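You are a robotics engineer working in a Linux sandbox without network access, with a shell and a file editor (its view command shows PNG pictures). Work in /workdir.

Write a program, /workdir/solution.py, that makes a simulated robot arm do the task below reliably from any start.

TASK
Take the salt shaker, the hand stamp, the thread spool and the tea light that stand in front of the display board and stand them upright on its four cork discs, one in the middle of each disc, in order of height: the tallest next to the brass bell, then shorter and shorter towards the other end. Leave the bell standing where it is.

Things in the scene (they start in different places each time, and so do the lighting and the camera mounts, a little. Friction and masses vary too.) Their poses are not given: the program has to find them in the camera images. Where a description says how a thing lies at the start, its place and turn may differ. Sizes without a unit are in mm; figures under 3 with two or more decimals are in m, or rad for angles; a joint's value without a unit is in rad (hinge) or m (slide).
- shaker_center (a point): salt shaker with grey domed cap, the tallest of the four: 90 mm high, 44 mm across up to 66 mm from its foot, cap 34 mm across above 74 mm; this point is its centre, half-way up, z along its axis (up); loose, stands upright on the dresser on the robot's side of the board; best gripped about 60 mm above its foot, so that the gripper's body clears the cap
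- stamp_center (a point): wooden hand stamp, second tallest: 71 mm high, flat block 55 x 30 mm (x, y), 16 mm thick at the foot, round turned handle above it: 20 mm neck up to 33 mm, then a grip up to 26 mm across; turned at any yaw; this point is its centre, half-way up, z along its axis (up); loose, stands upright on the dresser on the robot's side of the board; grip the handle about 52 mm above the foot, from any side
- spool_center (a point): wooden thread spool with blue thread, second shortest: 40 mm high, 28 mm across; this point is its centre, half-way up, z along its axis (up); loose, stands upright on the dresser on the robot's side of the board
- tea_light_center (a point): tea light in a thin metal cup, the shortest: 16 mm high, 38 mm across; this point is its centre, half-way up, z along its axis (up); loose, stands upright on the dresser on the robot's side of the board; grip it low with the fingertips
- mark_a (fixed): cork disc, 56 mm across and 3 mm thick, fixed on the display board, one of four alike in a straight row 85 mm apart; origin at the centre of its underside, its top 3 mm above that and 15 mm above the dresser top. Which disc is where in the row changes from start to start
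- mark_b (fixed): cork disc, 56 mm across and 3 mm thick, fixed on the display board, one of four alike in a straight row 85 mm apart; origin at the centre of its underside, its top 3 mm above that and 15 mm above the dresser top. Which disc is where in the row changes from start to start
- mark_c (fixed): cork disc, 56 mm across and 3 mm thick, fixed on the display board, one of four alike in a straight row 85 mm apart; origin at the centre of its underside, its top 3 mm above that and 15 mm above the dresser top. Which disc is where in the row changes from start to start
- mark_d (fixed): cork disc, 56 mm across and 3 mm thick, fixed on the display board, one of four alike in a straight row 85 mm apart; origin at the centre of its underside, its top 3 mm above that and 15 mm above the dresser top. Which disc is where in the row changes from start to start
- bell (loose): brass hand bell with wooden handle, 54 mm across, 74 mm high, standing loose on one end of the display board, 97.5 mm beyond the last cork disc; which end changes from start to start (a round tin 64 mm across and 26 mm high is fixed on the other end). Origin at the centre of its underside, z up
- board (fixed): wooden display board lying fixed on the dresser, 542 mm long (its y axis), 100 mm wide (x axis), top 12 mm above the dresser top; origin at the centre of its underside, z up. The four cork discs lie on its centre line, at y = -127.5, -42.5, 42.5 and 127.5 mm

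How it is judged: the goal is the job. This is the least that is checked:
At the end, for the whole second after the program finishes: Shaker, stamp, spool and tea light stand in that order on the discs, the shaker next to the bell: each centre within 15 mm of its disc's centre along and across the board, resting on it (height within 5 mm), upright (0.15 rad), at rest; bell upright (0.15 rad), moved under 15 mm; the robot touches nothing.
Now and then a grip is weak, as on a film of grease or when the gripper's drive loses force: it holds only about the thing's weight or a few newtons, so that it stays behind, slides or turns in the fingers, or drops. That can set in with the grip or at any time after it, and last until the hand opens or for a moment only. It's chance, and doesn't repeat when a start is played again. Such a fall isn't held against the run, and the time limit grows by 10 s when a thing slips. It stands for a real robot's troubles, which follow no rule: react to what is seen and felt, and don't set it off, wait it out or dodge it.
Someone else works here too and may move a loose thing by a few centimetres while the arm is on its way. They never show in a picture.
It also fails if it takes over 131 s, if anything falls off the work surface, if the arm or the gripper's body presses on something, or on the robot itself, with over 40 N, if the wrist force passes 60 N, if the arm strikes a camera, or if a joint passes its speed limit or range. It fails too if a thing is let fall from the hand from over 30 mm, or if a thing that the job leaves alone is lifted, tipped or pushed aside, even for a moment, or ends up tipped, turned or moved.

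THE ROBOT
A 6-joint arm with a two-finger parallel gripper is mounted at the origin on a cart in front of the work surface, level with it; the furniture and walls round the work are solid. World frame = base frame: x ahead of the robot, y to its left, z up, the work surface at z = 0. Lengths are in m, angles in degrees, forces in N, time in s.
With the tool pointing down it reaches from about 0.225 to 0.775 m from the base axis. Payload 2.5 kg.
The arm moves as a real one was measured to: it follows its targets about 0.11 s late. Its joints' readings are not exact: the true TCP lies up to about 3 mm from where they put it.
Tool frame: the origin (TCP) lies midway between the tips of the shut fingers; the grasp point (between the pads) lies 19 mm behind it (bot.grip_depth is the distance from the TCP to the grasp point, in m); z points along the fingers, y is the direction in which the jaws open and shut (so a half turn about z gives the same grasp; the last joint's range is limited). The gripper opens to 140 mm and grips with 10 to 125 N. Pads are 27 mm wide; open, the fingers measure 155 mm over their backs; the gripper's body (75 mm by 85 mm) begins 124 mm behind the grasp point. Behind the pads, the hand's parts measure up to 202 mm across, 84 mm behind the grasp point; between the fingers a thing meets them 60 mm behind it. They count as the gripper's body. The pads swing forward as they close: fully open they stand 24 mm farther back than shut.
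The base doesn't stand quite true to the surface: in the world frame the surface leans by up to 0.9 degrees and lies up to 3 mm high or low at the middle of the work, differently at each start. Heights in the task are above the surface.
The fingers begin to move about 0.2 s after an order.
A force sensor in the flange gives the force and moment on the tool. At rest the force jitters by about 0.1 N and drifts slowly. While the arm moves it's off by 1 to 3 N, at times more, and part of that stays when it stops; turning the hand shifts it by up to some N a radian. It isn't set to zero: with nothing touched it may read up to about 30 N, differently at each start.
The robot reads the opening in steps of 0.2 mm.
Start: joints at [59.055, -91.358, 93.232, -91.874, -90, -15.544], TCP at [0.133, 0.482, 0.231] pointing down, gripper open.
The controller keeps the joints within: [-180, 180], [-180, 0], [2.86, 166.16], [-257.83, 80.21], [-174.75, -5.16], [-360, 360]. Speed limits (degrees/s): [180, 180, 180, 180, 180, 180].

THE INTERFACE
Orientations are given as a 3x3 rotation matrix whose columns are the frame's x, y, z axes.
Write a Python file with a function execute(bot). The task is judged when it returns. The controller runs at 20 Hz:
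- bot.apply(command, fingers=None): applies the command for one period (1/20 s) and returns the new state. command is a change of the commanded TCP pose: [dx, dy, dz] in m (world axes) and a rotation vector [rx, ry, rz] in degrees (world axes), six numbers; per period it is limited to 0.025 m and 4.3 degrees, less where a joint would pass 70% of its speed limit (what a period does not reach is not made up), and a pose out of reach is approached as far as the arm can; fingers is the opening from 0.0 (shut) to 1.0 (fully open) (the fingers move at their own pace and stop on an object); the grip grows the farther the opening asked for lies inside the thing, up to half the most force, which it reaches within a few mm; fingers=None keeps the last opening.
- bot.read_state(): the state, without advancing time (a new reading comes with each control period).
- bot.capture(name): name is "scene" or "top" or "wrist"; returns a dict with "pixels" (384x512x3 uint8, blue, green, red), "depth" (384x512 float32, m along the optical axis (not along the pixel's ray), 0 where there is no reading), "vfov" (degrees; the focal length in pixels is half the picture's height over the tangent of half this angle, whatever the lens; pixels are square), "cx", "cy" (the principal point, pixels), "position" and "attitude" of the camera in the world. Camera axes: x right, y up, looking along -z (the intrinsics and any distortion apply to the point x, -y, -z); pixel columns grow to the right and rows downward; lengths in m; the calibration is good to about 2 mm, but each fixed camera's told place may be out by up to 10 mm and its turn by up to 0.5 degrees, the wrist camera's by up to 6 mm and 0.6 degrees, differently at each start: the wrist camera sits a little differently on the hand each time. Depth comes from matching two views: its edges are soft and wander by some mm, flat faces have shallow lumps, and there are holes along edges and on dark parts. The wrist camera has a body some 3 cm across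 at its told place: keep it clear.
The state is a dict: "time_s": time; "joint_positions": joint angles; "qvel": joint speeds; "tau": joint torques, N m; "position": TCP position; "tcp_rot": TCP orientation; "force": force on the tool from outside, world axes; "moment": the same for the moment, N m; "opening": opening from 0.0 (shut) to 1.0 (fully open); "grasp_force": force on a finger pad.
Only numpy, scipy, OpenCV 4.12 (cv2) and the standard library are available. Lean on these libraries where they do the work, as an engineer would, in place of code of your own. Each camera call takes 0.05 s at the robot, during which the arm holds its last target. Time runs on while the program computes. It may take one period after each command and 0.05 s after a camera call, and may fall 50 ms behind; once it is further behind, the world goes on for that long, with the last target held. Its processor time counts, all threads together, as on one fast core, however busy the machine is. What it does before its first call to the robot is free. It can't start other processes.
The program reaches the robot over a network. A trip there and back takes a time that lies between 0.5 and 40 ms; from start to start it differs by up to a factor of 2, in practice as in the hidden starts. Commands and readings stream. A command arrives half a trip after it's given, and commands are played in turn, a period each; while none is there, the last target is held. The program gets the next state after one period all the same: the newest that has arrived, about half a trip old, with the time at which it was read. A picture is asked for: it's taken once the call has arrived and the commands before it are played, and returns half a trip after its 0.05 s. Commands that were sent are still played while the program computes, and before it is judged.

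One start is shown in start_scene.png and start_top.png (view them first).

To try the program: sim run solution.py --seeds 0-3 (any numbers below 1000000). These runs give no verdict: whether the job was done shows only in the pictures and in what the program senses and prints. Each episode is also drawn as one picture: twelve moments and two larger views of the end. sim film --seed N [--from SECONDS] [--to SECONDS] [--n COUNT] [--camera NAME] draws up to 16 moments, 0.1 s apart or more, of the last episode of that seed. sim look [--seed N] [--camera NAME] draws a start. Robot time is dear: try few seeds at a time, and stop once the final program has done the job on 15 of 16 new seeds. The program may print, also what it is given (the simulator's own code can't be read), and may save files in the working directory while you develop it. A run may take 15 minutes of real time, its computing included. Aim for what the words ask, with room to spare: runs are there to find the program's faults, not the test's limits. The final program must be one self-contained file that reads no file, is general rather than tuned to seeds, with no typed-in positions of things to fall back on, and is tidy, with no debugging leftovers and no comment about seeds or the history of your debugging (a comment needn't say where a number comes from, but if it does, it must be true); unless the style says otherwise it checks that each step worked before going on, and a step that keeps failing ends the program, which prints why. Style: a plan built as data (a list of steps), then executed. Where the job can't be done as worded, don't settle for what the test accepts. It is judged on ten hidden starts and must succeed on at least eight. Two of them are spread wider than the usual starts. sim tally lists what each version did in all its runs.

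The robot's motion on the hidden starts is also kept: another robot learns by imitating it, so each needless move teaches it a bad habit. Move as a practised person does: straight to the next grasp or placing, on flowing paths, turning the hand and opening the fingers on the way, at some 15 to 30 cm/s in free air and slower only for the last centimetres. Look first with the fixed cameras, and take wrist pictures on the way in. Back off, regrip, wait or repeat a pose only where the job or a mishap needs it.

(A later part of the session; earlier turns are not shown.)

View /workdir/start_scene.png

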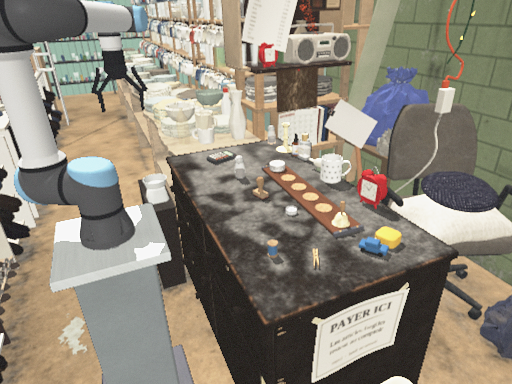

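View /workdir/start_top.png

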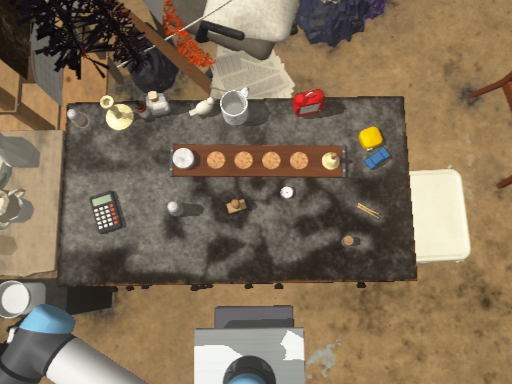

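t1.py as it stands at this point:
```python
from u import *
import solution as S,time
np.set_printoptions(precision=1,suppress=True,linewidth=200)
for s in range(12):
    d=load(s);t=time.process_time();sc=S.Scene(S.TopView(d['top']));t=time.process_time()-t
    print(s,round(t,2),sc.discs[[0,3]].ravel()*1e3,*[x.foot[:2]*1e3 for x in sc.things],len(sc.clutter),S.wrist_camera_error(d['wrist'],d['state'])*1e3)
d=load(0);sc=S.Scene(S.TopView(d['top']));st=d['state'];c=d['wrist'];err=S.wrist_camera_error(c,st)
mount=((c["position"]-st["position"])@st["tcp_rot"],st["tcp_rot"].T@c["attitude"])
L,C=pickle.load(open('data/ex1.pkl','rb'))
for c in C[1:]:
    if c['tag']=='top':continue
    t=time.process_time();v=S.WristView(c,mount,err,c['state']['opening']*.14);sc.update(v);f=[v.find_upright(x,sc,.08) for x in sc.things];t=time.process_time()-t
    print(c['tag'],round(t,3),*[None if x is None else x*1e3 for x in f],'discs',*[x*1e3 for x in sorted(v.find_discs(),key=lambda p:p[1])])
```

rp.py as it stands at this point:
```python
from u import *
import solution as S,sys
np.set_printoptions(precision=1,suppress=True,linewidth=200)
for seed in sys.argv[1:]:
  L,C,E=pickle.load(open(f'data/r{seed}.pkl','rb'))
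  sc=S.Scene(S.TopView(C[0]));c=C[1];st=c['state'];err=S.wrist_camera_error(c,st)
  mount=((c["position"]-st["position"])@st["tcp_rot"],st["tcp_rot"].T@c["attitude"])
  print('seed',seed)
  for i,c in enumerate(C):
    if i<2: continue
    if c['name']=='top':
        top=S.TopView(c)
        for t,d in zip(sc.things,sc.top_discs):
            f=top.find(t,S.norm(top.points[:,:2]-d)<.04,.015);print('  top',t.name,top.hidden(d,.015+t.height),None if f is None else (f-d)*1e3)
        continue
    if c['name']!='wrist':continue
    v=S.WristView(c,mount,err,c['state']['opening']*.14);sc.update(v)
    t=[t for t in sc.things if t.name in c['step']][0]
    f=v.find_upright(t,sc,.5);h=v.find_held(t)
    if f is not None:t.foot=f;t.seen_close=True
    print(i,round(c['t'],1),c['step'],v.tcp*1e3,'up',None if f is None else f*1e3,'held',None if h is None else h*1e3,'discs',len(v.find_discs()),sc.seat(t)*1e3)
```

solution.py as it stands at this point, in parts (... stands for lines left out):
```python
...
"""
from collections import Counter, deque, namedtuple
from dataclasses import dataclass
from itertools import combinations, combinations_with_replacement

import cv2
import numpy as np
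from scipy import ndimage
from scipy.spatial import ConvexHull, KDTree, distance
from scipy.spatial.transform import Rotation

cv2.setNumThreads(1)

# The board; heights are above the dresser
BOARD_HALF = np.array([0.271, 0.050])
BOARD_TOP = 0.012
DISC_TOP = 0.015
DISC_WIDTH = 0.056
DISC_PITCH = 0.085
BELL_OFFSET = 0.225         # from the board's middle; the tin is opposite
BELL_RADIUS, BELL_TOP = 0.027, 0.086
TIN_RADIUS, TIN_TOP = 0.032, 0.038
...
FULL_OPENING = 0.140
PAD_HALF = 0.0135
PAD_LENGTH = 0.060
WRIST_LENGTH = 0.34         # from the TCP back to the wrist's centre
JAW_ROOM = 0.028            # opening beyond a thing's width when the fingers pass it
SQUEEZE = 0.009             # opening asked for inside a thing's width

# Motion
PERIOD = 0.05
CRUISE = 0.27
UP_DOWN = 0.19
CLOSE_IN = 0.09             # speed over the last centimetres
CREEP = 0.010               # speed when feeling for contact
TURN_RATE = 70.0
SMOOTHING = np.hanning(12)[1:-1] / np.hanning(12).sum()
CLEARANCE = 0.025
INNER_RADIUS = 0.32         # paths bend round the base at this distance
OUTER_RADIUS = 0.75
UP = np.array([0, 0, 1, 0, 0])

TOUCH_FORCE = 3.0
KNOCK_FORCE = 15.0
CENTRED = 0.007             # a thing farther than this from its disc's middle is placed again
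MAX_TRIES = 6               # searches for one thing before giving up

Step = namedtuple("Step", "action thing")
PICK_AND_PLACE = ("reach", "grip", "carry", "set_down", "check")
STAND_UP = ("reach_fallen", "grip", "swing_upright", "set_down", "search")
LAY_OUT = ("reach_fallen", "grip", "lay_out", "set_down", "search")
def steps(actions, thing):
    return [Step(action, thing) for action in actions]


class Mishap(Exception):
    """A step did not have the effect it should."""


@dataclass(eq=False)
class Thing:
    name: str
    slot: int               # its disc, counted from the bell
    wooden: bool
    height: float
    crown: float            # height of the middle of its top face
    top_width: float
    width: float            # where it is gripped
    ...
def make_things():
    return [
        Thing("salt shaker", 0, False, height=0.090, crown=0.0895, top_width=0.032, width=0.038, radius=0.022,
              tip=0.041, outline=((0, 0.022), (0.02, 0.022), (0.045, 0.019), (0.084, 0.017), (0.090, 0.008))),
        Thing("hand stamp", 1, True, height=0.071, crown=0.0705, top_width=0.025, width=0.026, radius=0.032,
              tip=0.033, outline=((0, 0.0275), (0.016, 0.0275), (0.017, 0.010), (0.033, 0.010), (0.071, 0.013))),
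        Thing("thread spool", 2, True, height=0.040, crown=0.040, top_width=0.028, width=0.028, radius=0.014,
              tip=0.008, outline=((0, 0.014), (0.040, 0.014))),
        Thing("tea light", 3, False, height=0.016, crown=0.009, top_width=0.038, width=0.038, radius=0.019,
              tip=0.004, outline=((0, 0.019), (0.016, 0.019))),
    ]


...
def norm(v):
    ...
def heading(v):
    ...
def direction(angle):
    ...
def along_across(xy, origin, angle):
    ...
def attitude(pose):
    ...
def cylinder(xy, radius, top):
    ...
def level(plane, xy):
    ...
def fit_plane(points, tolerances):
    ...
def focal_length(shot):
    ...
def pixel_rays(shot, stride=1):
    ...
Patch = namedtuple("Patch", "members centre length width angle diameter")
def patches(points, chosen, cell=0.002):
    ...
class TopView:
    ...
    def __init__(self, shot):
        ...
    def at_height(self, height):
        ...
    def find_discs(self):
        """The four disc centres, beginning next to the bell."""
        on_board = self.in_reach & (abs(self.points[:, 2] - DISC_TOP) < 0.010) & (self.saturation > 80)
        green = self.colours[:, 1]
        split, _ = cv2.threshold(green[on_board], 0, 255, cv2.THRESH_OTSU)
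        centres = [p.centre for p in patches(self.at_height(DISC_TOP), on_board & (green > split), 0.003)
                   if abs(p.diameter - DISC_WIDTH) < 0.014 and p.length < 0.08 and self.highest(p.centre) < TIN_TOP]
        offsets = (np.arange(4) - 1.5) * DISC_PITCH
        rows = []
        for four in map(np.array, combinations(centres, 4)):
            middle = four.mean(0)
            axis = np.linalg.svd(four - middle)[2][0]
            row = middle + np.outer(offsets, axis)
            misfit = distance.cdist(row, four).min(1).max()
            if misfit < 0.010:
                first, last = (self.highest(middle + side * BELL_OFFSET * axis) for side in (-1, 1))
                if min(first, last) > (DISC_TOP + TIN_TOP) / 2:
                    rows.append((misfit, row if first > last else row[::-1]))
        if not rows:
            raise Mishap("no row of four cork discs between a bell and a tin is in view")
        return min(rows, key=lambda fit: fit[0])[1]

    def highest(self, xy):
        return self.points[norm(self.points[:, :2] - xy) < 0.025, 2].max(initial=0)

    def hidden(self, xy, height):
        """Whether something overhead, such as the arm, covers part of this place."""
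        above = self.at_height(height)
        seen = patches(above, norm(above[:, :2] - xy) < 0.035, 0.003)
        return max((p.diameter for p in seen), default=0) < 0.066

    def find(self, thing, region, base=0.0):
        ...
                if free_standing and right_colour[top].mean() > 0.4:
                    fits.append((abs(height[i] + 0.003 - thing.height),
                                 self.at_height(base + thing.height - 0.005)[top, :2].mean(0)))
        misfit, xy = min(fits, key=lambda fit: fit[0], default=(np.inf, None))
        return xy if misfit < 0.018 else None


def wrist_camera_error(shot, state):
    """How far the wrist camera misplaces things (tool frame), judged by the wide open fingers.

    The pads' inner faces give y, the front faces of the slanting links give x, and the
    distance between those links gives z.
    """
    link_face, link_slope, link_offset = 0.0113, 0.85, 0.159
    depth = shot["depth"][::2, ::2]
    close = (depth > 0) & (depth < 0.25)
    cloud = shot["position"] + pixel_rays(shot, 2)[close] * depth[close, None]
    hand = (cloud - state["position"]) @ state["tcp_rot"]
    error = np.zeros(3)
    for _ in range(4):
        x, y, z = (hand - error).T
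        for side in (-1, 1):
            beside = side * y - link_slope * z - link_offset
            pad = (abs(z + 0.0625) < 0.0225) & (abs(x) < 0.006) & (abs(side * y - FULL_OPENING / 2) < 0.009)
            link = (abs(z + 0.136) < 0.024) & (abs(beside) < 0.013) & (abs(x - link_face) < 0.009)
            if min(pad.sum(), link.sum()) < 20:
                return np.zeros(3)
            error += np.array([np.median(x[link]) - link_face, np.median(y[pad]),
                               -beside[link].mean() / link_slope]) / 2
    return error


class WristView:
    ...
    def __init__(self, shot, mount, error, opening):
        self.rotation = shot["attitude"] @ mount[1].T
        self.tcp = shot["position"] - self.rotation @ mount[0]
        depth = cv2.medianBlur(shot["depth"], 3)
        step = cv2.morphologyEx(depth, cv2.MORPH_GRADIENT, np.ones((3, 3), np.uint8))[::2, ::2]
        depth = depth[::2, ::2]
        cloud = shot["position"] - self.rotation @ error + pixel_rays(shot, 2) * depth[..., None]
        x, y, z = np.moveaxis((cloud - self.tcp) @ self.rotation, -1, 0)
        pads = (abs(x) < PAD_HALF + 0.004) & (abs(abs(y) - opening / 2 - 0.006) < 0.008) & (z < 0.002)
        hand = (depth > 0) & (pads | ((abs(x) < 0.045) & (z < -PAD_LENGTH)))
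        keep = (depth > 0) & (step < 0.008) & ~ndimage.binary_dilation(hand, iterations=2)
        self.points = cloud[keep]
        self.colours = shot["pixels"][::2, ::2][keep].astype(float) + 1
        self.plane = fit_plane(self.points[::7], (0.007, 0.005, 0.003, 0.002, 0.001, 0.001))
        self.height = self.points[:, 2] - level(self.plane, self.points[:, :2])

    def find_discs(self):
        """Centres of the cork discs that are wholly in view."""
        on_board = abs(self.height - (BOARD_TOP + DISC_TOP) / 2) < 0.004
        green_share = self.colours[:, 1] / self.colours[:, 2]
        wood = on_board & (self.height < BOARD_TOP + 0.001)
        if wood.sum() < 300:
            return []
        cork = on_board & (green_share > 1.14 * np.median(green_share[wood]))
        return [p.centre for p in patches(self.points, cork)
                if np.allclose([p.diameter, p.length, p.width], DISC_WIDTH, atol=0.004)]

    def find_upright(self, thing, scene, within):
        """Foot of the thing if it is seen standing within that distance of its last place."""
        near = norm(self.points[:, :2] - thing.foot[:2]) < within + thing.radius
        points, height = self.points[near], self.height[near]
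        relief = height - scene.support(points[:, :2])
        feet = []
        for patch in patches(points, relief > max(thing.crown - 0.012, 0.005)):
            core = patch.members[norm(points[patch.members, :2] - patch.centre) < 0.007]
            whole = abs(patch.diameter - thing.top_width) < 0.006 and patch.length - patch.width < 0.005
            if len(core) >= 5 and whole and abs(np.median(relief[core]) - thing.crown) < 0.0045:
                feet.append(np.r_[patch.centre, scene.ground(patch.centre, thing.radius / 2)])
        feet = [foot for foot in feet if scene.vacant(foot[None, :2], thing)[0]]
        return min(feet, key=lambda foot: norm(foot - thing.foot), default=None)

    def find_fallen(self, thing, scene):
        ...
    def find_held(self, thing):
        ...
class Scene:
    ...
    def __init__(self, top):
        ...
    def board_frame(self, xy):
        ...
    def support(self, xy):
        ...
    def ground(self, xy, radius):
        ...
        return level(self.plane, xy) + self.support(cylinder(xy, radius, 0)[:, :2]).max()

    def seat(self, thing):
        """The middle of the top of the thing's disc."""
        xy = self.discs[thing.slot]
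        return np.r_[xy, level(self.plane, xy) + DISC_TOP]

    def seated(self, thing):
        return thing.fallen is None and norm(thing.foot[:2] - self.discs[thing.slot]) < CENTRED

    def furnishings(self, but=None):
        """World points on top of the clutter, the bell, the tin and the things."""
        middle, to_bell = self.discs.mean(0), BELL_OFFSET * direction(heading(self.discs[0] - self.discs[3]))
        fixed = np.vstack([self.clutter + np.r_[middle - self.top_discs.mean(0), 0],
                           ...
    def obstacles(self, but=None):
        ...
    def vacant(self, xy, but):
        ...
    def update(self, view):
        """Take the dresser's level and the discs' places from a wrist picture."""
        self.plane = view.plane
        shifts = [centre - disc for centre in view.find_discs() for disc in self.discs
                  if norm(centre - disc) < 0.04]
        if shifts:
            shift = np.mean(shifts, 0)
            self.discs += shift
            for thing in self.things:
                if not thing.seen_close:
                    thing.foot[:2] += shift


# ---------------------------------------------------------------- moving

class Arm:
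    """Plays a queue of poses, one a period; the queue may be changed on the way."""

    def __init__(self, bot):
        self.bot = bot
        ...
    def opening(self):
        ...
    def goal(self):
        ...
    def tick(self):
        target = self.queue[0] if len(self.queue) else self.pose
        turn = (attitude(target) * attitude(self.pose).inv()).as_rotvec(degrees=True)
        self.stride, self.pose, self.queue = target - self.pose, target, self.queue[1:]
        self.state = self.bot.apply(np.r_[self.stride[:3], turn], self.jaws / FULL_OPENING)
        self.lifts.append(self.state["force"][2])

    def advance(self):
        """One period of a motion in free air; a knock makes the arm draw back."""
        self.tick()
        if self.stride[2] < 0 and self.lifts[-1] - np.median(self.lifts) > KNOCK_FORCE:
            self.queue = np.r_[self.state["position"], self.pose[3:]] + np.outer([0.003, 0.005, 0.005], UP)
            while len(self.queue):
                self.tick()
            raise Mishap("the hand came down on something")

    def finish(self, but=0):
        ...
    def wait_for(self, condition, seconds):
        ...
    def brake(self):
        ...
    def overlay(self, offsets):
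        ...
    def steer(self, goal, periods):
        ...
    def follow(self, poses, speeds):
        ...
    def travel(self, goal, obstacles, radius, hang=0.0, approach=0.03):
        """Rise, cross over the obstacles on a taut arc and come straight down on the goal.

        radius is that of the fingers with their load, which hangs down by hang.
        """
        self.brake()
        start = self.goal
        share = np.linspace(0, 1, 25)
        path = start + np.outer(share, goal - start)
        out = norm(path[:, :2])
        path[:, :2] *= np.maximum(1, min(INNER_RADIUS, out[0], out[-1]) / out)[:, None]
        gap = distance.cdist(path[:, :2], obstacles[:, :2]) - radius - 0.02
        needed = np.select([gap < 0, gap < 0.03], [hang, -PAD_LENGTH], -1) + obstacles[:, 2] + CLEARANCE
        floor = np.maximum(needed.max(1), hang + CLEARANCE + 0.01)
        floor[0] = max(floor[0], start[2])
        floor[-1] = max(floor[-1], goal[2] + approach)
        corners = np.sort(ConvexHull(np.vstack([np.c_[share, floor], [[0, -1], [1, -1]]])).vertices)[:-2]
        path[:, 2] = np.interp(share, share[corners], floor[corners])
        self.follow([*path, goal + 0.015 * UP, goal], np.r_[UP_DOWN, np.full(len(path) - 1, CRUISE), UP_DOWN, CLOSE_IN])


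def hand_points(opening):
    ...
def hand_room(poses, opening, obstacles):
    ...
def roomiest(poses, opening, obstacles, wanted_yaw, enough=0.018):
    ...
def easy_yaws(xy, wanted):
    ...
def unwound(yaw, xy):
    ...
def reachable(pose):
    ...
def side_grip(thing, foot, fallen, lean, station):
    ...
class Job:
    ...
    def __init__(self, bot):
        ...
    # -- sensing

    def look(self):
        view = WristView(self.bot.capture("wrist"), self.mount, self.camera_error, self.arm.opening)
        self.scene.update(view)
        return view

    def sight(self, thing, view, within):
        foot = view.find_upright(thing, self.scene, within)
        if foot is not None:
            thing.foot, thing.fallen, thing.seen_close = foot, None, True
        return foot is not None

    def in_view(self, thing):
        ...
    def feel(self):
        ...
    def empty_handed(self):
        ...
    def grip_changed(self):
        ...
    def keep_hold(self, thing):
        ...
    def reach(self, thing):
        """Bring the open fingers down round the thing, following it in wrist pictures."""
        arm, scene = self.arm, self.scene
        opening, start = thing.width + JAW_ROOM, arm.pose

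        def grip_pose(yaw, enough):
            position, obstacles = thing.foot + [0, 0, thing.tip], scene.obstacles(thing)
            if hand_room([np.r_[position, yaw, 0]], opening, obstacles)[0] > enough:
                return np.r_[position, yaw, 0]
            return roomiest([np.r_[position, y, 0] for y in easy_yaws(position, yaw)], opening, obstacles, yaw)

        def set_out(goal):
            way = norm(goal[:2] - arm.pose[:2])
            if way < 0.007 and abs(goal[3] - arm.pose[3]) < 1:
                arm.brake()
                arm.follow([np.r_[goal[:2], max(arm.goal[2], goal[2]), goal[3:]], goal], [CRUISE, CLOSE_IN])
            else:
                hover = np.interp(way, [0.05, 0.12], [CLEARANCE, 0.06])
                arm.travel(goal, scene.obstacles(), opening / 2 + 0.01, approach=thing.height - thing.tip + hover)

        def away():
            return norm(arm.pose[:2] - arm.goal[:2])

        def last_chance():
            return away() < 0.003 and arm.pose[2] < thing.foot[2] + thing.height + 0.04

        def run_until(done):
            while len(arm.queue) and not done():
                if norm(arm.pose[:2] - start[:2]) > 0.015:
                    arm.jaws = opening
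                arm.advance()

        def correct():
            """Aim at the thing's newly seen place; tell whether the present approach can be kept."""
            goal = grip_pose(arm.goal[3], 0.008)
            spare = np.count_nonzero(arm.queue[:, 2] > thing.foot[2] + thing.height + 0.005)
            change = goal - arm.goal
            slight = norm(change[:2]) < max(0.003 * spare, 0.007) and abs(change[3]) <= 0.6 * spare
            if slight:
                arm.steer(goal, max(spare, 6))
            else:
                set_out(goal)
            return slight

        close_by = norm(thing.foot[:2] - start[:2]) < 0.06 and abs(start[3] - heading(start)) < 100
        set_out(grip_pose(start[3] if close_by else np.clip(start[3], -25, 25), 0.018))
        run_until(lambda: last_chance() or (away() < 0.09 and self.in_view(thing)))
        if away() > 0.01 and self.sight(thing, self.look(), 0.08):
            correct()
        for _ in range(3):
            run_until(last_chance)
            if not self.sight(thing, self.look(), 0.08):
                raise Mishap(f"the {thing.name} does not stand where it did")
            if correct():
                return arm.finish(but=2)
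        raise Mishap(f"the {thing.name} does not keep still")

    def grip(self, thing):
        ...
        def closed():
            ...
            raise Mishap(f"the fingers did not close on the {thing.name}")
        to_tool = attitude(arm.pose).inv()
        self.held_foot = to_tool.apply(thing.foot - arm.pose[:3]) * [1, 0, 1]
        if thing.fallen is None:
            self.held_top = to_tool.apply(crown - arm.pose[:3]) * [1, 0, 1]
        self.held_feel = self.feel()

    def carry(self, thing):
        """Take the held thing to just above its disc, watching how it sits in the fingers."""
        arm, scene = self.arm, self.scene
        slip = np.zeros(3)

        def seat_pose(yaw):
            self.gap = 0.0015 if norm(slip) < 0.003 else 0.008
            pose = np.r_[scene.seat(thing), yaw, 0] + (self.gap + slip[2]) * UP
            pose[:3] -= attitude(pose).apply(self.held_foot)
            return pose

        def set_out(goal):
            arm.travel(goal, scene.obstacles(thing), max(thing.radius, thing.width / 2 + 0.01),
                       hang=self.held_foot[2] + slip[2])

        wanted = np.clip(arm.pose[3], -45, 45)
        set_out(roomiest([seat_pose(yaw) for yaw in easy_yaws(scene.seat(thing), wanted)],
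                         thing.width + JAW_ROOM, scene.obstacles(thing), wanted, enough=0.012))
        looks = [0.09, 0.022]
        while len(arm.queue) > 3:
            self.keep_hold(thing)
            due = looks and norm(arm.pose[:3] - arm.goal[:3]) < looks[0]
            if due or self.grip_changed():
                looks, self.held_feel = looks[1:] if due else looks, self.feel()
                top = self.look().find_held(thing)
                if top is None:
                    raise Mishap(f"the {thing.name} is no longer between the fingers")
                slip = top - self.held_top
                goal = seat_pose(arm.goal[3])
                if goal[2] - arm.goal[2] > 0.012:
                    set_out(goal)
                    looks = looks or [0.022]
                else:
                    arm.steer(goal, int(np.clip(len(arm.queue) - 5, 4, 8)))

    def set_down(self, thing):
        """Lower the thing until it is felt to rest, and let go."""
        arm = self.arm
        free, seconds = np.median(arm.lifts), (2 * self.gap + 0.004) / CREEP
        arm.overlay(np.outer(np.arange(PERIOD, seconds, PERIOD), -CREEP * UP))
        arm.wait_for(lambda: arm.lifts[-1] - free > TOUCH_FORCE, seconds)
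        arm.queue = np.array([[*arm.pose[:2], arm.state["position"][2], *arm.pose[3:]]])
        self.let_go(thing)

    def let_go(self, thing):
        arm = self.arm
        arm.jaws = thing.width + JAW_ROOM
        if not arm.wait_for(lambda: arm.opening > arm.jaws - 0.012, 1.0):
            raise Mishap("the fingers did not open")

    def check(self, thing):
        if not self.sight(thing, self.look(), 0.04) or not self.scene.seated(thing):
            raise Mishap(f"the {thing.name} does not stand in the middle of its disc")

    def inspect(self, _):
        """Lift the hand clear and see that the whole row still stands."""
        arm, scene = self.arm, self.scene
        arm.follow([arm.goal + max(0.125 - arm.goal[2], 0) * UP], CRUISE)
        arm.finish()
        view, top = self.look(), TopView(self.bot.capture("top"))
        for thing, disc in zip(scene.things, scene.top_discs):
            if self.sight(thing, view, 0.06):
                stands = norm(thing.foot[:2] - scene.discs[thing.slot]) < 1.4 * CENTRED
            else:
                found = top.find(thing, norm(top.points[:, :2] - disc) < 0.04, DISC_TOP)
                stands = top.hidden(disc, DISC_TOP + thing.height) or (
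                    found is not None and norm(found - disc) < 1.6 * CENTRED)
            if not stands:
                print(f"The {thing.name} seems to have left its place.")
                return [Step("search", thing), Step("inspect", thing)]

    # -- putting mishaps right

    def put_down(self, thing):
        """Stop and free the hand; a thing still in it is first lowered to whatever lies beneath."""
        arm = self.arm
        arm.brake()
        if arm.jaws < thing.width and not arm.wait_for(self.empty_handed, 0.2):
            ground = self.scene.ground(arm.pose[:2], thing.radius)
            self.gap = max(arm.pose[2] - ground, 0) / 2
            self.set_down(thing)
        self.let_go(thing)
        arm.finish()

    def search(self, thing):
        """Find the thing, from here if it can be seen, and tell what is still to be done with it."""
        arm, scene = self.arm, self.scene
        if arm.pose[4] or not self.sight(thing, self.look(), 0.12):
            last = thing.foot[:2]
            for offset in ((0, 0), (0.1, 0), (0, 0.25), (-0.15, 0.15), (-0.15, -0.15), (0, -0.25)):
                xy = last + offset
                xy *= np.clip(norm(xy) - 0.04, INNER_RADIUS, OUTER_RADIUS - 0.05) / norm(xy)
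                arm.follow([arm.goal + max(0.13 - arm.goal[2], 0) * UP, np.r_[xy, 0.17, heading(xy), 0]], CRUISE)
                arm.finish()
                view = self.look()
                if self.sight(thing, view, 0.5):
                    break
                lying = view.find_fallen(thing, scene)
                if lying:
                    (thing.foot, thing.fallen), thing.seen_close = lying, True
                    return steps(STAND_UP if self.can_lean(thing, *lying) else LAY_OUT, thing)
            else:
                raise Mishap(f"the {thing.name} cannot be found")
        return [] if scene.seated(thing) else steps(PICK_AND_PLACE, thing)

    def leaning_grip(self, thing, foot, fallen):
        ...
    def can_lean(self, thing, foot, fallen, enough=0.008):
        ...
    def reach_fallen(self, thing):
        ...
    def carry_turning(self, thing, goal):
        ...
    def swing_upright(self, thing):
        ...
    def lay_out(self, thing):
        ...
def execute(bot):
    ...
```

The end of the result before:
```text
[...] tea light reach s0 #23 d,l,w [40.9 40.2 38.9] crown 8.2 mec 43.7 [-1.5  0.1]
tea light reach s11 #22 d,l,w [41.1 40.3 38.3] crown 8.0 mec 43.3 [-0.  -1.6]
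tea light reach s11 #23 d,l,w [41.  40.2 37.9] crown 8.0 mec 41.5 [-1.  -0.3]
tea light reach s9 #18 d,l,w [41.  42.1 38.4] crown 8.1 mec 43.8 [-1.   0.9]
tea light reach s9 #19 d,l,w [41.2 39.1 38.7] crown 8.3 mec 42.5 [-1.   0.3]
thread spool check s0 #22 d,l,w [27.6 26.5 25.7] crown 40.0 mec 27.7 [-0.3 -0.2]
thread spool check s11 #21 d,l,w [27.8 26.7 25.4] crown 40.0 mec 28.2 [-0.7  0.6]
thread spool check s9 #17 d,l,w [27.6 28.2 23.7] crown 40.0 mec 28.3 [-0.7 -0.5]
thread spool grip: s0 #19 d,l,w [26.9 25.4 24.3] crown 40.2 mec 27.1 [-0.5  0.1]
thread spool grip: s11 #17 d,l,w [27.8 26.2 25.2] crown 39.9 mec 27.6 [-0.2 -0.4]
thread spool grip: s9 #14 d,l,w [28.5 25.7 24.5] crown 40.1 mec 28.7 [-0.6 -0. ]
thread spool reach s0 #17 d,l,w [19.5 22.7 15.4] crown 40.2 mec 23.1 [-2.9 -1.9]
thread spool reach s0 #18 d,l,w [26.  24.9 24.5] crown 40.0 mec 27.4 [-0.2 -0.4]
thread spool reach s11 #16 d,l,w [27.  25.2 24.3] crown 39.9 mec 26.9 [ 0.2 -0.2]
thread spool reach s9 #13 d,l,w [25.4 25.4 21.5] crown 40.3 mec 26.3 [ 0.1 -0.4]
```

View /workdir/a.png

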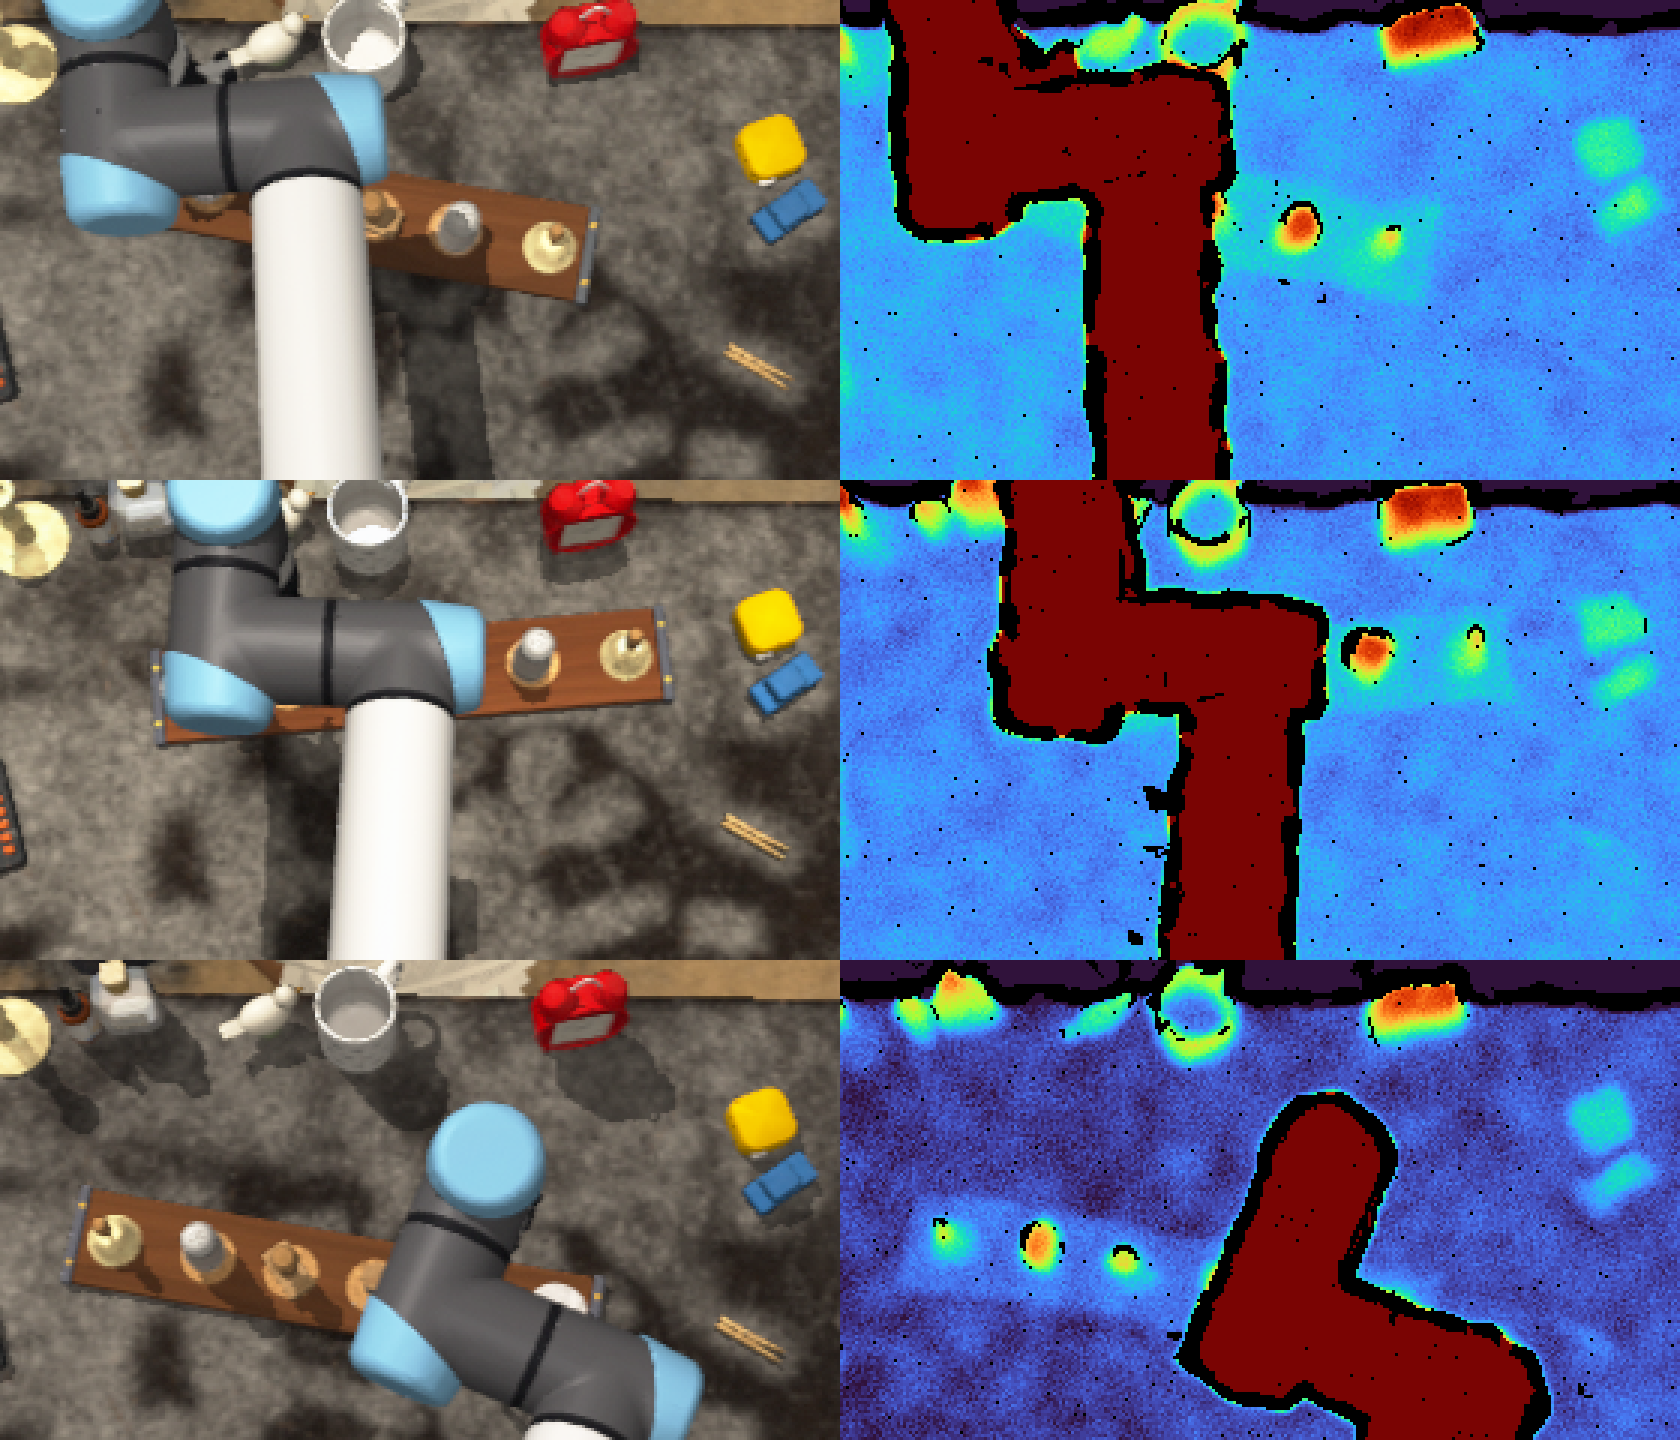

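```bash
cd /workdir; cat > ed.py <<'E'
s=open('solution.py').read()
def between(a,b,new):
    global s
    assert s.count(a)==1,a
    i=s.index(a);j=s.index(b,i) if b else len(s)
    s=s[:i]+new+s[j:]
def rep(a,b):
    global s
    assert s.count(a)==1,(s.count(a),a)
    s=s.replace(a,b)
def save(): open('solution.py','w').write(s)
E
python3 - <<'E'
from ed import *
rep("crown=0.0895, top_width=0.032","crown=0.089, top_width=0.030")
rep("top_width=0.025","top_width=0.024");rep("top_width=0.028","top_width=0.027")
rep("crown=0.009, top_width=0.038","crown=0.008, top_width=0.041");rep("tip=0.004,","tip=0.0045,")
rep("    top_width: float\n","    top_width: float        # as it shows in the wrist camera's depth\n")
rep("CENTRED = 0.007 ","CENTRED = 0.006 ")
rep("CLOSE_IN = 0.09 ","CLOSE_IN = 0.07 ")
between("                first, last = (self.highest","        if not rows",'''                ends = [middle + side * BELL_OFFSET * axis for side in (-1, 1)]
                if min(map(self.highest, ends)) > (DISC_TOP + TIN_TOP) / 2:
                    rows.append((misfit, row if self.bell_likeness(ends[0]) > self.bell_likeness(ends[1]) else row[::-1]))
''')
between("    def hidden(","def wrist_camera_error",'''    def bell_likeness(self, xy):
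        """The bell is both taller and more strongly coloured than the tin."""
        return self.highest(xy) / BELL_TOP + self.saturation[norm(self.points[:, :2] - xy) < 0.025].mean() / 128

    def find(self, thing, region):
        """Where the thing stands within the region, or None."""
        fits = self.pale_spots(thing, region) if thing.height < 0.02 else self.peaks(thing, region)
        misfit, xy = min(fits, key=lambda fit: fit[0], default=(np.inf, None))
        return xy if misfit < 0.022 else None

    def pale_spots(self, thing, region):
        """Misfit and place of each bright round spot; for a thing too low to show in this camera's depth."""
        pale = region & (self.saturation < 70) & (self.points[:, 2] < 0.028)
        points = self.at_height(thing.crown)
        for floor in (130, 160, 190, 220):
            for spot in patches(points, pale & (self.value > floor), 0.003):
                dullness = 1 - np.median(self.value[spot.members]) / 255
                yield abs(spot.diameter - thing.width) + abs(spot.length - thing.width) + 0.04 * dullness, spot.centre

    def peaks(self, thing, region):
        """Misfit and place of each free-standing peak of about the thing's height and colour."""
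        height = self.points[:, 2]
        wood = (self.saturation > 85) & (self.saturation < 200) & (self.hue > 8) & (self.hue < 26)
        right_colour = wood if thing.wooden else self.saturation <= 85
        for i in np.flatnonzero(region & self.is_peak & (abs(height - thing.height) < 0.024)):
            away = norm(self.points[:, :2] - self.points[i, :2])
            top = (away < 0.024) & (height > 0.75 * height[i])
            around = (away > 0.04) & (away < 0.055)
            if np.sum(height[around] < 0.02) > 0.6 * around.sum() and right_colour[top].mean() > 0.3:
                yield abs(height[i] + 0.004 - thing.height), self.at_height(thing.height - 0.005)[top, :2].mean(0)


''')
rep("(abs(abs(y) - opening / 2 - 0.006) < 0.008)","(abs(abs(y) - opening / 2 - 0.008) < 0.010)")
between("        self.colours = shot[\"pixels\"][::2","    def find_upright",'''        self.plane = fit_plane(self.points[::7], (0.007, 0.005, 0.003, 0.002, 0.001, 0.001))
        height = cloud[..., 2] - level(self.plane, cloud[..., :2])
        self.height = height[keep]
        self.disc_rims = cloud[self.cork_border(shot["pixels"][::2, ::2], np.where(keep, height, 0))][:, :2]

    @staticmethod
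    def cork_border(pixels, height):
        """The pixels where the yellowish cork meets the board's reddish wood."""
        on_board = abs(height - (BOARD_TOP + DISC_TOP) / 2) < 0.004
        blue, green, red = np.moveaxis(pixels + 1.0, -1, 0)
        on_board &= blue < 0.85 * red
        bare = on_board & (height < BOARD_TOP + 0.001)
        if bare.sum() < 300:
            return np.zeros_like(bare)
        cork = green / red > 1.14 * np.median((green / red)[bare])
        cork, wood = (ndimage.binary_dilation(ndimage.binary_opening(on_board & part)) for part in (cork, ~cork))
        return cork & wood & on_board

''')
rep("abs(patch.diameter - thing.top_width) < 0.006 and patch.length - patch.width < 0.005","abs(patch.diameter - thing.top_width) < 0.0055 and patch.length - patch.width < 0.009")
between("        shifts = [centre - disc","# ---------------------------------------------------------------- moving",'''        rims = view.disc_rims[distance.cdist(view.disc_rims, self.discs).min(1) < DISC_WIDTH - 0.004]
        if len(rims) < 60:
            return
        middle = self.discs.mean(0)

        def moved(change):
            return middle + change[:2] + along_across(self.discs, middle, -change[2])

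        def misses(change):
            return np.r_[distance.cdist(rims, moved(change)).min(1) - DISC_WIDTH / 2, np.full(20, 0.001 * change[2])]

        change = np.zeros(3)
        for loss, scale in (("soft_l1", 0.004), ("cauchy", 0.0015)):
            change = least_squares(misses, change, loss=loss, f_scale=scale, x_scale=[0.01, 0.01, 1], max_nfev=8).x
        discs, good = moved(change), abs(misses(change)[:len(rims)]) < 0.0025
        spokes = (rims - discs[distance.cdist(rims, discs).argmin(1)])[good] / (DISC_WIDTH / 2)
        if good.mean() > 0.7 and np.linalg.eigvalsh(spokes.T @ spokes)[0] > 20:
            self.discs = discs
            for thing in self.things:
                if not thing.seen_close:
                    thing.foot[:2] += change[:2]


''')
rep("from scipy import ndimage\n","from scipy import ndimage\nfrom scipy.optimize import least_squares\n")
rep('''        if self.stride[2] < 0 and self.lifts[-1] - np.median(self.lifts) > KNOCK_FORCE:''','''        if self.stride[2] < 0 and self.bump() > KNOCK_FORCE:''')
rep('''    def advance(self):''','''    def bump(self):
        """The sudden part of the upward force on the tool."""
        return self.lifts[-1] - np.median(self.lifts)

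    def advance(self):''')
rep("goal + 0.015 * UP, goal], np.r_[UP","goal + 0.016 * UP, goal], np.r_[UP")
between("    def carry(self","    def let_go",'''    def carry(self, thing):
        """Take the held thing to just above its disc, watching how it sits in the fingers."""
        arm, scene = self.arm, self.scene
        start, slip = arm.pose, np.zeros(3)

        def seat_pose(yaw):
            self.gap = 0.0012 + 0.5 * abs(slip[0])
            pose = np.r_[scene.seat(thing), yaw, 0] + (self.gap + slip[2]) * UP
            pose[:3] -= attitude(pose).apply(self.held_foot)
            return pose

        def set_out(goal):
            arm.travel(goal, scene.obstacles(thing), max(thing.radius, thing.width / 2 + 0.01),
                       hang=self.held_foot[2] + slip[2])

        def left():
            return norm(arm.pose[:3] - arm.goal[:3])

        wanted = np.clip(start[3], -45, 45)
        set_out(roomiest([seat_pose(yaw) for yaw in easy_yaws(scene.seat(thing), wanted)],
                         thing.width + JAW_ROOM, scene.obstacles(thing), wanted, enough=0.012))
        looks = [lambda: arm.state["position"][2] > start[2] + 0.004, lambda: left() < 0.07, lambda: left() < 0.018]
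        while looks:
            self.keep_hold(thing)
            due = looks[0]()
            if not due and not self.grip_changed():
                continue
            self.held_feel = self.feel()
            view = self.look()
            top = view.find_held(thing)
            if top is not None:
                slip = top - self.held_top
            elif self.feel()[1] < 0.5:
                raise Mishap(f"the {thing.name} is no longer between the fingers")
            if slip[2] > 0.004 and norm(view.tcp[:2] - start[:2]) < 0.01:
                raise Mishap(f"the {thing.name} did not come up with the fingers")
            goal = seat_pose(arm.goal[3])
            if goal[2] - arm.goal[2] > 0.012:
                set_out(goal)
            else:
                arm.steer(goal, int(np.clip(len(arm.queue) - 4, 4, 8)))
                looks = looks[1:] if due else looks

    def set_down(self, thing):
        """Come the rest of the way down until the thing is felt to rest, and let go."""
        arm = self.arm
        while len(arm.queue) > 3 and arm.bump() < 2 * TOUCH_FORCE:
            arm.tick()
        if arm.bump() < 2 * TOUCH_FORCE:
            free, seconds = np.median(arm.lifts), (1.5 * self.gap + 0.0025) / CREEP
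            arm.overlay(np.outer(np.arange(PERIOD, seconds, PERIOD), -CREEP * UP))
            arm.wait_for(lambda: arm.lifts[-1] - free > TOUCH_FORCE, seconds + 0.1)
        arm.queue = np.array([[*arm.pose[:2], arm.state["position"][2], *arm.pose[3:]]])
        self.let_go(thing)

''')
between("    def inspect(self","    def search(self",'''    def inspect(self, _):
        """Draw the hand back to where its camera takes in the whole row, and see that all is in place."""
        arm, scene = self.arm, self.scene
        xy = 0.3 * scene.discs[1] + 0.7 * scene.discs[2]
        yaw = heading(scene.discs[0] - scene.discs[3]) % 180 - 90
        view = self.look_from(np.r_[xy - 0.04 * direction(yaw), 0.18, yaw, 0])
        for thing in scene.things:
            if not self.sight(thing, view, 0.06) or not scene.seated(thing, 1.5 * CENTRED):
                print(f"The {thing.name} seems to have left its place.")
                return [Step("search", thing), Step("inspect", thing)]

    # -- putting mishaps right

    def put_down(self, thing):
        """Stop and free the hand; a thing still in it is first lowered to whatever lies beneath."""
        arm = self.arm
        arm.brake()
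        if arm.jaws < thing.width and not arm.wait_for(self.empty_handed, 0.2):
            top = self.look().find_held(thing)
            if top is not None or self.feel()[1] > 0.5:
                sure = top is not None and thing.fallen is None
                hang = max(top[2] + thing.crown, 0.005) if sure else 0.01
                drop = max(arm.pose[2] - hang - self.scene.ground(arm.pose[:2], thing.radius / 2), 0)
                self.gap = min(drop, 0.002 if sure else thing.height) / 1.5
                if drop > 0.003:
                    arm.follow([arm.goal - (drop - 1.5 * self.gap) * UP], CLOSE_IN)
                    self.set_down(thing)
        self.let_go(thing)
        arm.finish()

''')
rep('''        arm, scene = self.arm, self.scene
        xy = 0.3''','''        scene = self.scene
        xy = 0.3''')
rep('''    def seated(self, thing):
        return thing.fallen is None and norm(thing.foot[:2] - self.discs[thing.slot]) < CENTRED''','''    def seated(self, thing, within=CENTRED):
        return thing.fallen is None and norm(thing.foot[:2] - self.discs[thing.slot]) < within''')
between("                arm.follow([arm.goal + max(0.13","                if self.sight(thing, view, 0.5)",'''                view = self.look_from(np.r_[xy, 0.17, heading(xy), 0])
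''')
rep("    def sight(self",'''    def look_from(self, pose):
        """Take the empty hand up to a pose above all the things, and look."""
        arm = self.arm
        if arm.pose[4]:
            arm.follow([np.r_[arm.goal[:2], 0.13, arm.goal[3:]], pose], CRUISE)
        else:
            arm.travel(pose, self.scene.obstacles(), arm.jaws / 2 + 0.01, approach=0)
        arm.finish()
        return self.look()

    def sight(self''')
rep("goal + 0.016 * UP, goal], np.r_[UP_DOWN,","goal + min(approach, 0.016) * UP, goal],\n                    np.r_[UP_DOWN,")
save()
h=open('harness.txt').read()
h=h.replace("            if n=='check'","            if n=='inspect': print('final',*[np.round((t.foot-self.scene.seat(t))[:2]*1e3,1) for t in self.scene.things])\n            if n=='check'").replace("gap {self.gap*1e3}","gap {self.gap*1e3:.1f} {self.feel()[1]:.0f}N")
open('harness.txt','w').write(h)
E
sed -i "s/len(v.find_discs())/len(v.disc_rims)/; s/^    if c\['name'\]=='top':/    if 0:/" rp.py; python3 rp.py 11 9| cut -c1-200; python3 t1.py 2>&1| head -12
```

```text
seed 11
2 2.6 reach:salt shaker [400.2  15.6 140.5] up [423.1   8.5  -2.5] held None discs 422 [569.  177.8  11.2]
3 2.8 search:salt shaker [404.9   6.8 120.3] up [423.5   7.9  -2.6] held None discs 438 [568.1 178.9  11. ]
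4 2.8 reach:salt shaker [405.2   6.  117.1] up [423.3   7.4  -2.6] held None discs 442 [568. 179.  11.]
5 3.3 reach:salt shaker [416.9   6.2 103.3] up [424.1   8.   -2.7] held None discs 478 [568.3 179.5  10.9]
6 4.0 grip:salt shaker [424.    8.   39.1] up [424.7   8.2  -2.7] held [  0.4   0.  -46.8] discs 572 [568.  179.6  10.9]
7 5.2 carry:salt shaker [497.6  94.5  79.9] up None held [  0.4   0.  -47. ] discs 841 [569.4 181.4  11.6]
8 5.6 carry:salt shaker [555.6 163.3  80. ] up None held [  0.2   0.  -47. ] discs 424 [568.8 180.6  12.2]
9 6.5 check:salt shaker [570.2 181.   54. ] up [570.9 180.7  12.4] held [  0.1   0.  -47.1] discs 226 [567.8 179.4  12.4]
10 8.9 reach:hand stamp [ 381.7 -199.6  128.8] up [ 371.  -227.7   -1.4] held None discs 37 [554.   95.5  10.1]
11 9.1 reach:hand stamp [ 370.9 -222.2  116.9] up [ 371.8 -227.3   -1.8] held None discs 0 [554.   95.5   9.7]
12 9.8 grip:hand stamp [ 371.7 -227.2   31.9] up [ 371.4 -226.6   -1.9] held [  0.3   0.  -36.5] discs 0 [554.   95.5   9.6]
13 11.6 carry:hand stamp [501.9   1.6  72.5] up None held [ -0.1   0.  -37.2] discs 616 [554.5  97.8  11.8]
14 12.0 carry:hand stamp [545.2  78.4  71.5] up None held [ -0.1   0.  -37.2] discs 475 [554.4  96.9  12.4]
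15 12.9 check:hand stamp [555.6  97.5  46. ] up [554.8  99.1  12.6] held [ -0.1   0.  -37.1] discs 317 [553.6  95.7  12.7]
16 14.4 reach:thread spool [402.3 199.6  89.2] up [392.7 200.8  -3.9] held None discs 137 [541.1  12.9  15. ]
17 15.2 grip:thread spool [392.6 200.8   4.5] up [392.6 201.6  -4. ] held [  0.7   0.  -31.4] discs 30 [541.1  12.9  14.9]
18 15.9 carry:thread spool [393.4 199.6  20.6] up None held [  0.2   0.  -31.8] discs 41 [541.1  12.9  14.9]
19 16.8 carry:thread spool [509.5  53.9 113.6] up None held [  0.4   0.  -31.8] discs 494 [541.4   9.5  13.5]
20 17.2 carry:thread spool [538.8  14.   58.2] up None held [  0.9   0.  -31.8] discs 325 [540.   11.1  12.9]
21 18.5 check:thread spool [541.5   9.4  16.7] up [541.3   9.7  12.9] held [  0.7   0.  -36.3] discs 275 [539.6  11.8  12.9]
22 20.3 reach:tea light [ 489.7 -234.1   78.5] up [ 478.4 -265.8   -0.8] held None discs 221 [523.6 -75.1  11.9]
23 20.5 reach:tea light [ 483.6 -260.1   64.7] up [ 478.2 -265.6   -1.1] held None discs 120 [524.6 -72.8  11.6]
24 21.2 grip:tea light [ 478.3 -265.9    3.3] up [ 478.7 -265.1   -1.1] held [ 1.1  0.  -3.7] discs 29 [524.6 -72.8  11.6]
25 22.4 carry:tea light [ 499.7 -177.2   65.1] up None held [ 1.7  0.  -3.6] discs 290 [525.4 -69.9  12.4]
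26 22.8 carry:tea light [522.2 -82.9  48.9] up None held [ 1.4  0.  -3.6] discs 374 [525.5 -71.3  13. ]
27 23.7 check:tea light [524.9 -70.4  17.6] up [527.3 -72.1  13.2] held [ 1.1  0.  -3.7] discs 390 [525.3 -72.3  13.2]
28 24.6 inspect:salt shaker [525.2 -70.6 122.7] up None held None discs 338 [566.4 178.8  10.4]
seed 9
2 3.4 reach:salt shaker [ 485.3 -190.1  143.1] up [ 469.7 -218.2    0.4] held None discs 94 [ 678.1 -135.8   13.9]
3 4.7 reach:salt shaker [ 473.7 -215.7  116. ] up [ 469.8 -222.7    0.7] held None discs 173 [ 672.1 -138.6   13.9]
4 5.6 grip:salt shaker [ 469.8 -222.6   42. ] up [ 469.9 -223.2    0.8] held [  0.3   0.  -47.6] discs 80 [ 671.7 -137.8   13.7]
5 7.0 carry:salt shaker [ 577.1 -178.1   97.7] up None held [  0.4   0.  -47.3] discs 758 [ 672.8 -137.5   13.5]
6 7.4 carry:salt shaker [ 654.  -145.4   84.8] up None held [  0.3   0.  -47.3] discs 639 [ 672.  -138.    13.4]
7 8.3 check:salt shaker [ 670.3 -137.8   55. ] up [ 670.6 -138.4   13.5] held [ -0.    0.  -47.4] discs 391 [ 671.5 -138.6   13.5]
8 10.1 reach:hand stamp [539.4  77.7 121.9] up [533.3  89.1  -1.8] held None discs 499 [664.6 -53.1  14.2]
9 10.9 grip:hand stamp [533.2  89.1  31.7] up [533.9  90.   -1.5] held [  0.3   0.  -37.5] discs 485 [664.9 -53.1  14.6]
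10 12.0 carry:hand stamp [593.   24.   72.8] up None held [  0.6   0.  -37.9] discs 675 [664.8 -54.7  13.7]
11 12.4 carry:hand stamp [651.7 -40.9  72.4] up None held [ -0.1   0.  -38. ] discs 676 [663.6 -54.3  13. ]
12 13.3 check:hand stamp [662.4 -54.   46.2] up [663.4 -52.1  13.1] held [  0.6   0.  -37.4] discs 509 [662.9 -53.9  13.1]
13 15.1 reach:thread spool [ 492.3 -261.    92.9] up [ 487.8 -271.6    0.8] held None discs 134 [652.9  30.8  11.8]
14 15.8 grip:thread spool [ 487.7 -271.5    9.5] up [ 487.2 -271.6    1. ] held [  0.3   0.  -31.5] discs 0 [652.9  30.8  11.8]
15 17.9 carry:thread spool [636.4  -3.8 112.5] up None held [  0.4   0.  -31.8] discs 455 [654.9  31.2  12.3]
16 18.2 carry:thread spool [654.   27.3  61.5] up None held [  0.2   0.  -31.8] discs 372 [654.5  30.4  12.5]
17 19.1 check:thread spool [656.6  30.9  20.9] up [656.4  31.4  12.7] held [ -0.5   0.  -31.9] discs 300 [654.3  30.4  12.7]
18 21.1 reach:tea light [431.1 280.4  78.5] up [397.5 309.5  -1.8] held None discs 0 [645.1 114.9  14.4]
19 21.4 reach:tea light [407.2 305.2  60.5] up [397.5 309.4  -1.6] held None discs 0 [645.1 114.9  14.6]
20 22.0 grip:tea light [397.3 309.3   3. ] up [398.  310.   -1.3] held [ 1.   0.  -3.9] discs 0 [645.1 114.9  14.9]
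21 23.0 carry:tea light [436.3 279.8  44.1] up None held [ 1.2  0.  -3.8] discs 0 [645.1 114.9  14.3]
22 23.1 carry:tea light [453.2 266.6  47.2] up None held [ 1.6  0.  -3.5] discs 0 [645.1 114.9  14.1]
23 23.2 carry:tea light [464.8 257.4  49. ] up None held [1.1 0.  0.1] discs 0 [645.1 114.9  14. ]
24 23.8 carry:tea light [573.5 173.8  74.4] up None held [1.1 0.  0. ] discs 419 [647.9 114.6  12.9]
25 24.2 carry:tea light [637.5 123.4  57.7] up None held [1.5 0.  0. ] discs 357 [646.7 114.6  12.3]
26 25.7 check:tea light [647.8 115.   20.7] up [647.4 112.5  12.4] held [1.4 0.  0.1] discs 370 [645.9 114.9  12.3]
27 26.6 inspect:tea light [648.1 115.  123.1] up [648.8 114.6  12.1] held None discs 421 [646.2 114.6  12.1]
0 0.13 [630.9 -61.2 677.7 189.5] [ 378.8 -190.1] [549.1  87.7] [ 474.5 -138.5] [399.6 271.3] 1303 [-2.6  2.5 -1.3]
1 0.11 [680.4  -5.2 639.8 246.6] [ 510.8 -130.7] [359.3 301.9] [500.1  21.8] [395.7 141.1] 1848 [-1.5 -3.1 -0.6]
2 0.1 [ 676.1  109.5  637.9 -142.6] [530.4 233.3] [513.5 -42.3] [479.1  95. ] [ 375.2 -315.3] 1253 [-3.9  1.6  1.2]
3 0.1 [ 627.9   83.   635.7 -171.9] [ 509.4 -175.9] [365.6 218.2] [479.3   1.4] [430.5 171.7] 1489 [ 1.3  0.8 -2.2]
4 0.1 [ 586.1 -122.8  626.2  129. ] [ 392.7 -112.3] [492.9 279.5] [ 375.  -252.1] [453.5  52.3] 1315 [3.  0.7 3.9]
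5 0.11 [666.2 -53.2 687.  201. ] [531.4  88.8] [486.4 -37.7] [356.8 265.4] [ 423.5 -326.3] 1346 [5.5 2.1 2.1]
6 0.11 [605.7 216.  595.8 -38.8] [ 410.1 -112.4] [ 462.7 -207.7] [506.7  96.6] [457.4 325.7] 1362 [ 1.1  2.5 -4.1]
7 0.11 [621.7  44.1 646.5 297.9] [485.4 -82.3] [ 520.4 -272.5] [534.7 333.1] [493.3 105.6] 1195 [ 1.  -0.8 -1.3]
8 0.11 [621.4 186.  647.7 -67.6] [ 337.2 -312.7] [ 484.3 -112.3] [390.4 179.9] [471.7 234.3] 1316 [-1.2 -1.2 -1.3]
9 0.11 [ 678.1 -135.8  653.3  118. ] [ 491.4 -202. ] [540.2  90.3] [ 491.6 -267.3] [409.6 311.9] 1258 [ 0.2  3.4 -1. ]
10 0.11 [ 666.9   70.7  633.7 -182.2] [508.  -95.4] [ 401.8 -258.7] [526.6  53.9] [519.  137.1] 1201 [-2.5 -3.   3.1]
11 0.11 [556.6 180.1 512.8 -71.1] [404.8   7.1] [ 353.1 -229.2] [381.2 203. ] [ 468.  -265.3] 1518 [-3.9  2.9  2.2]
```

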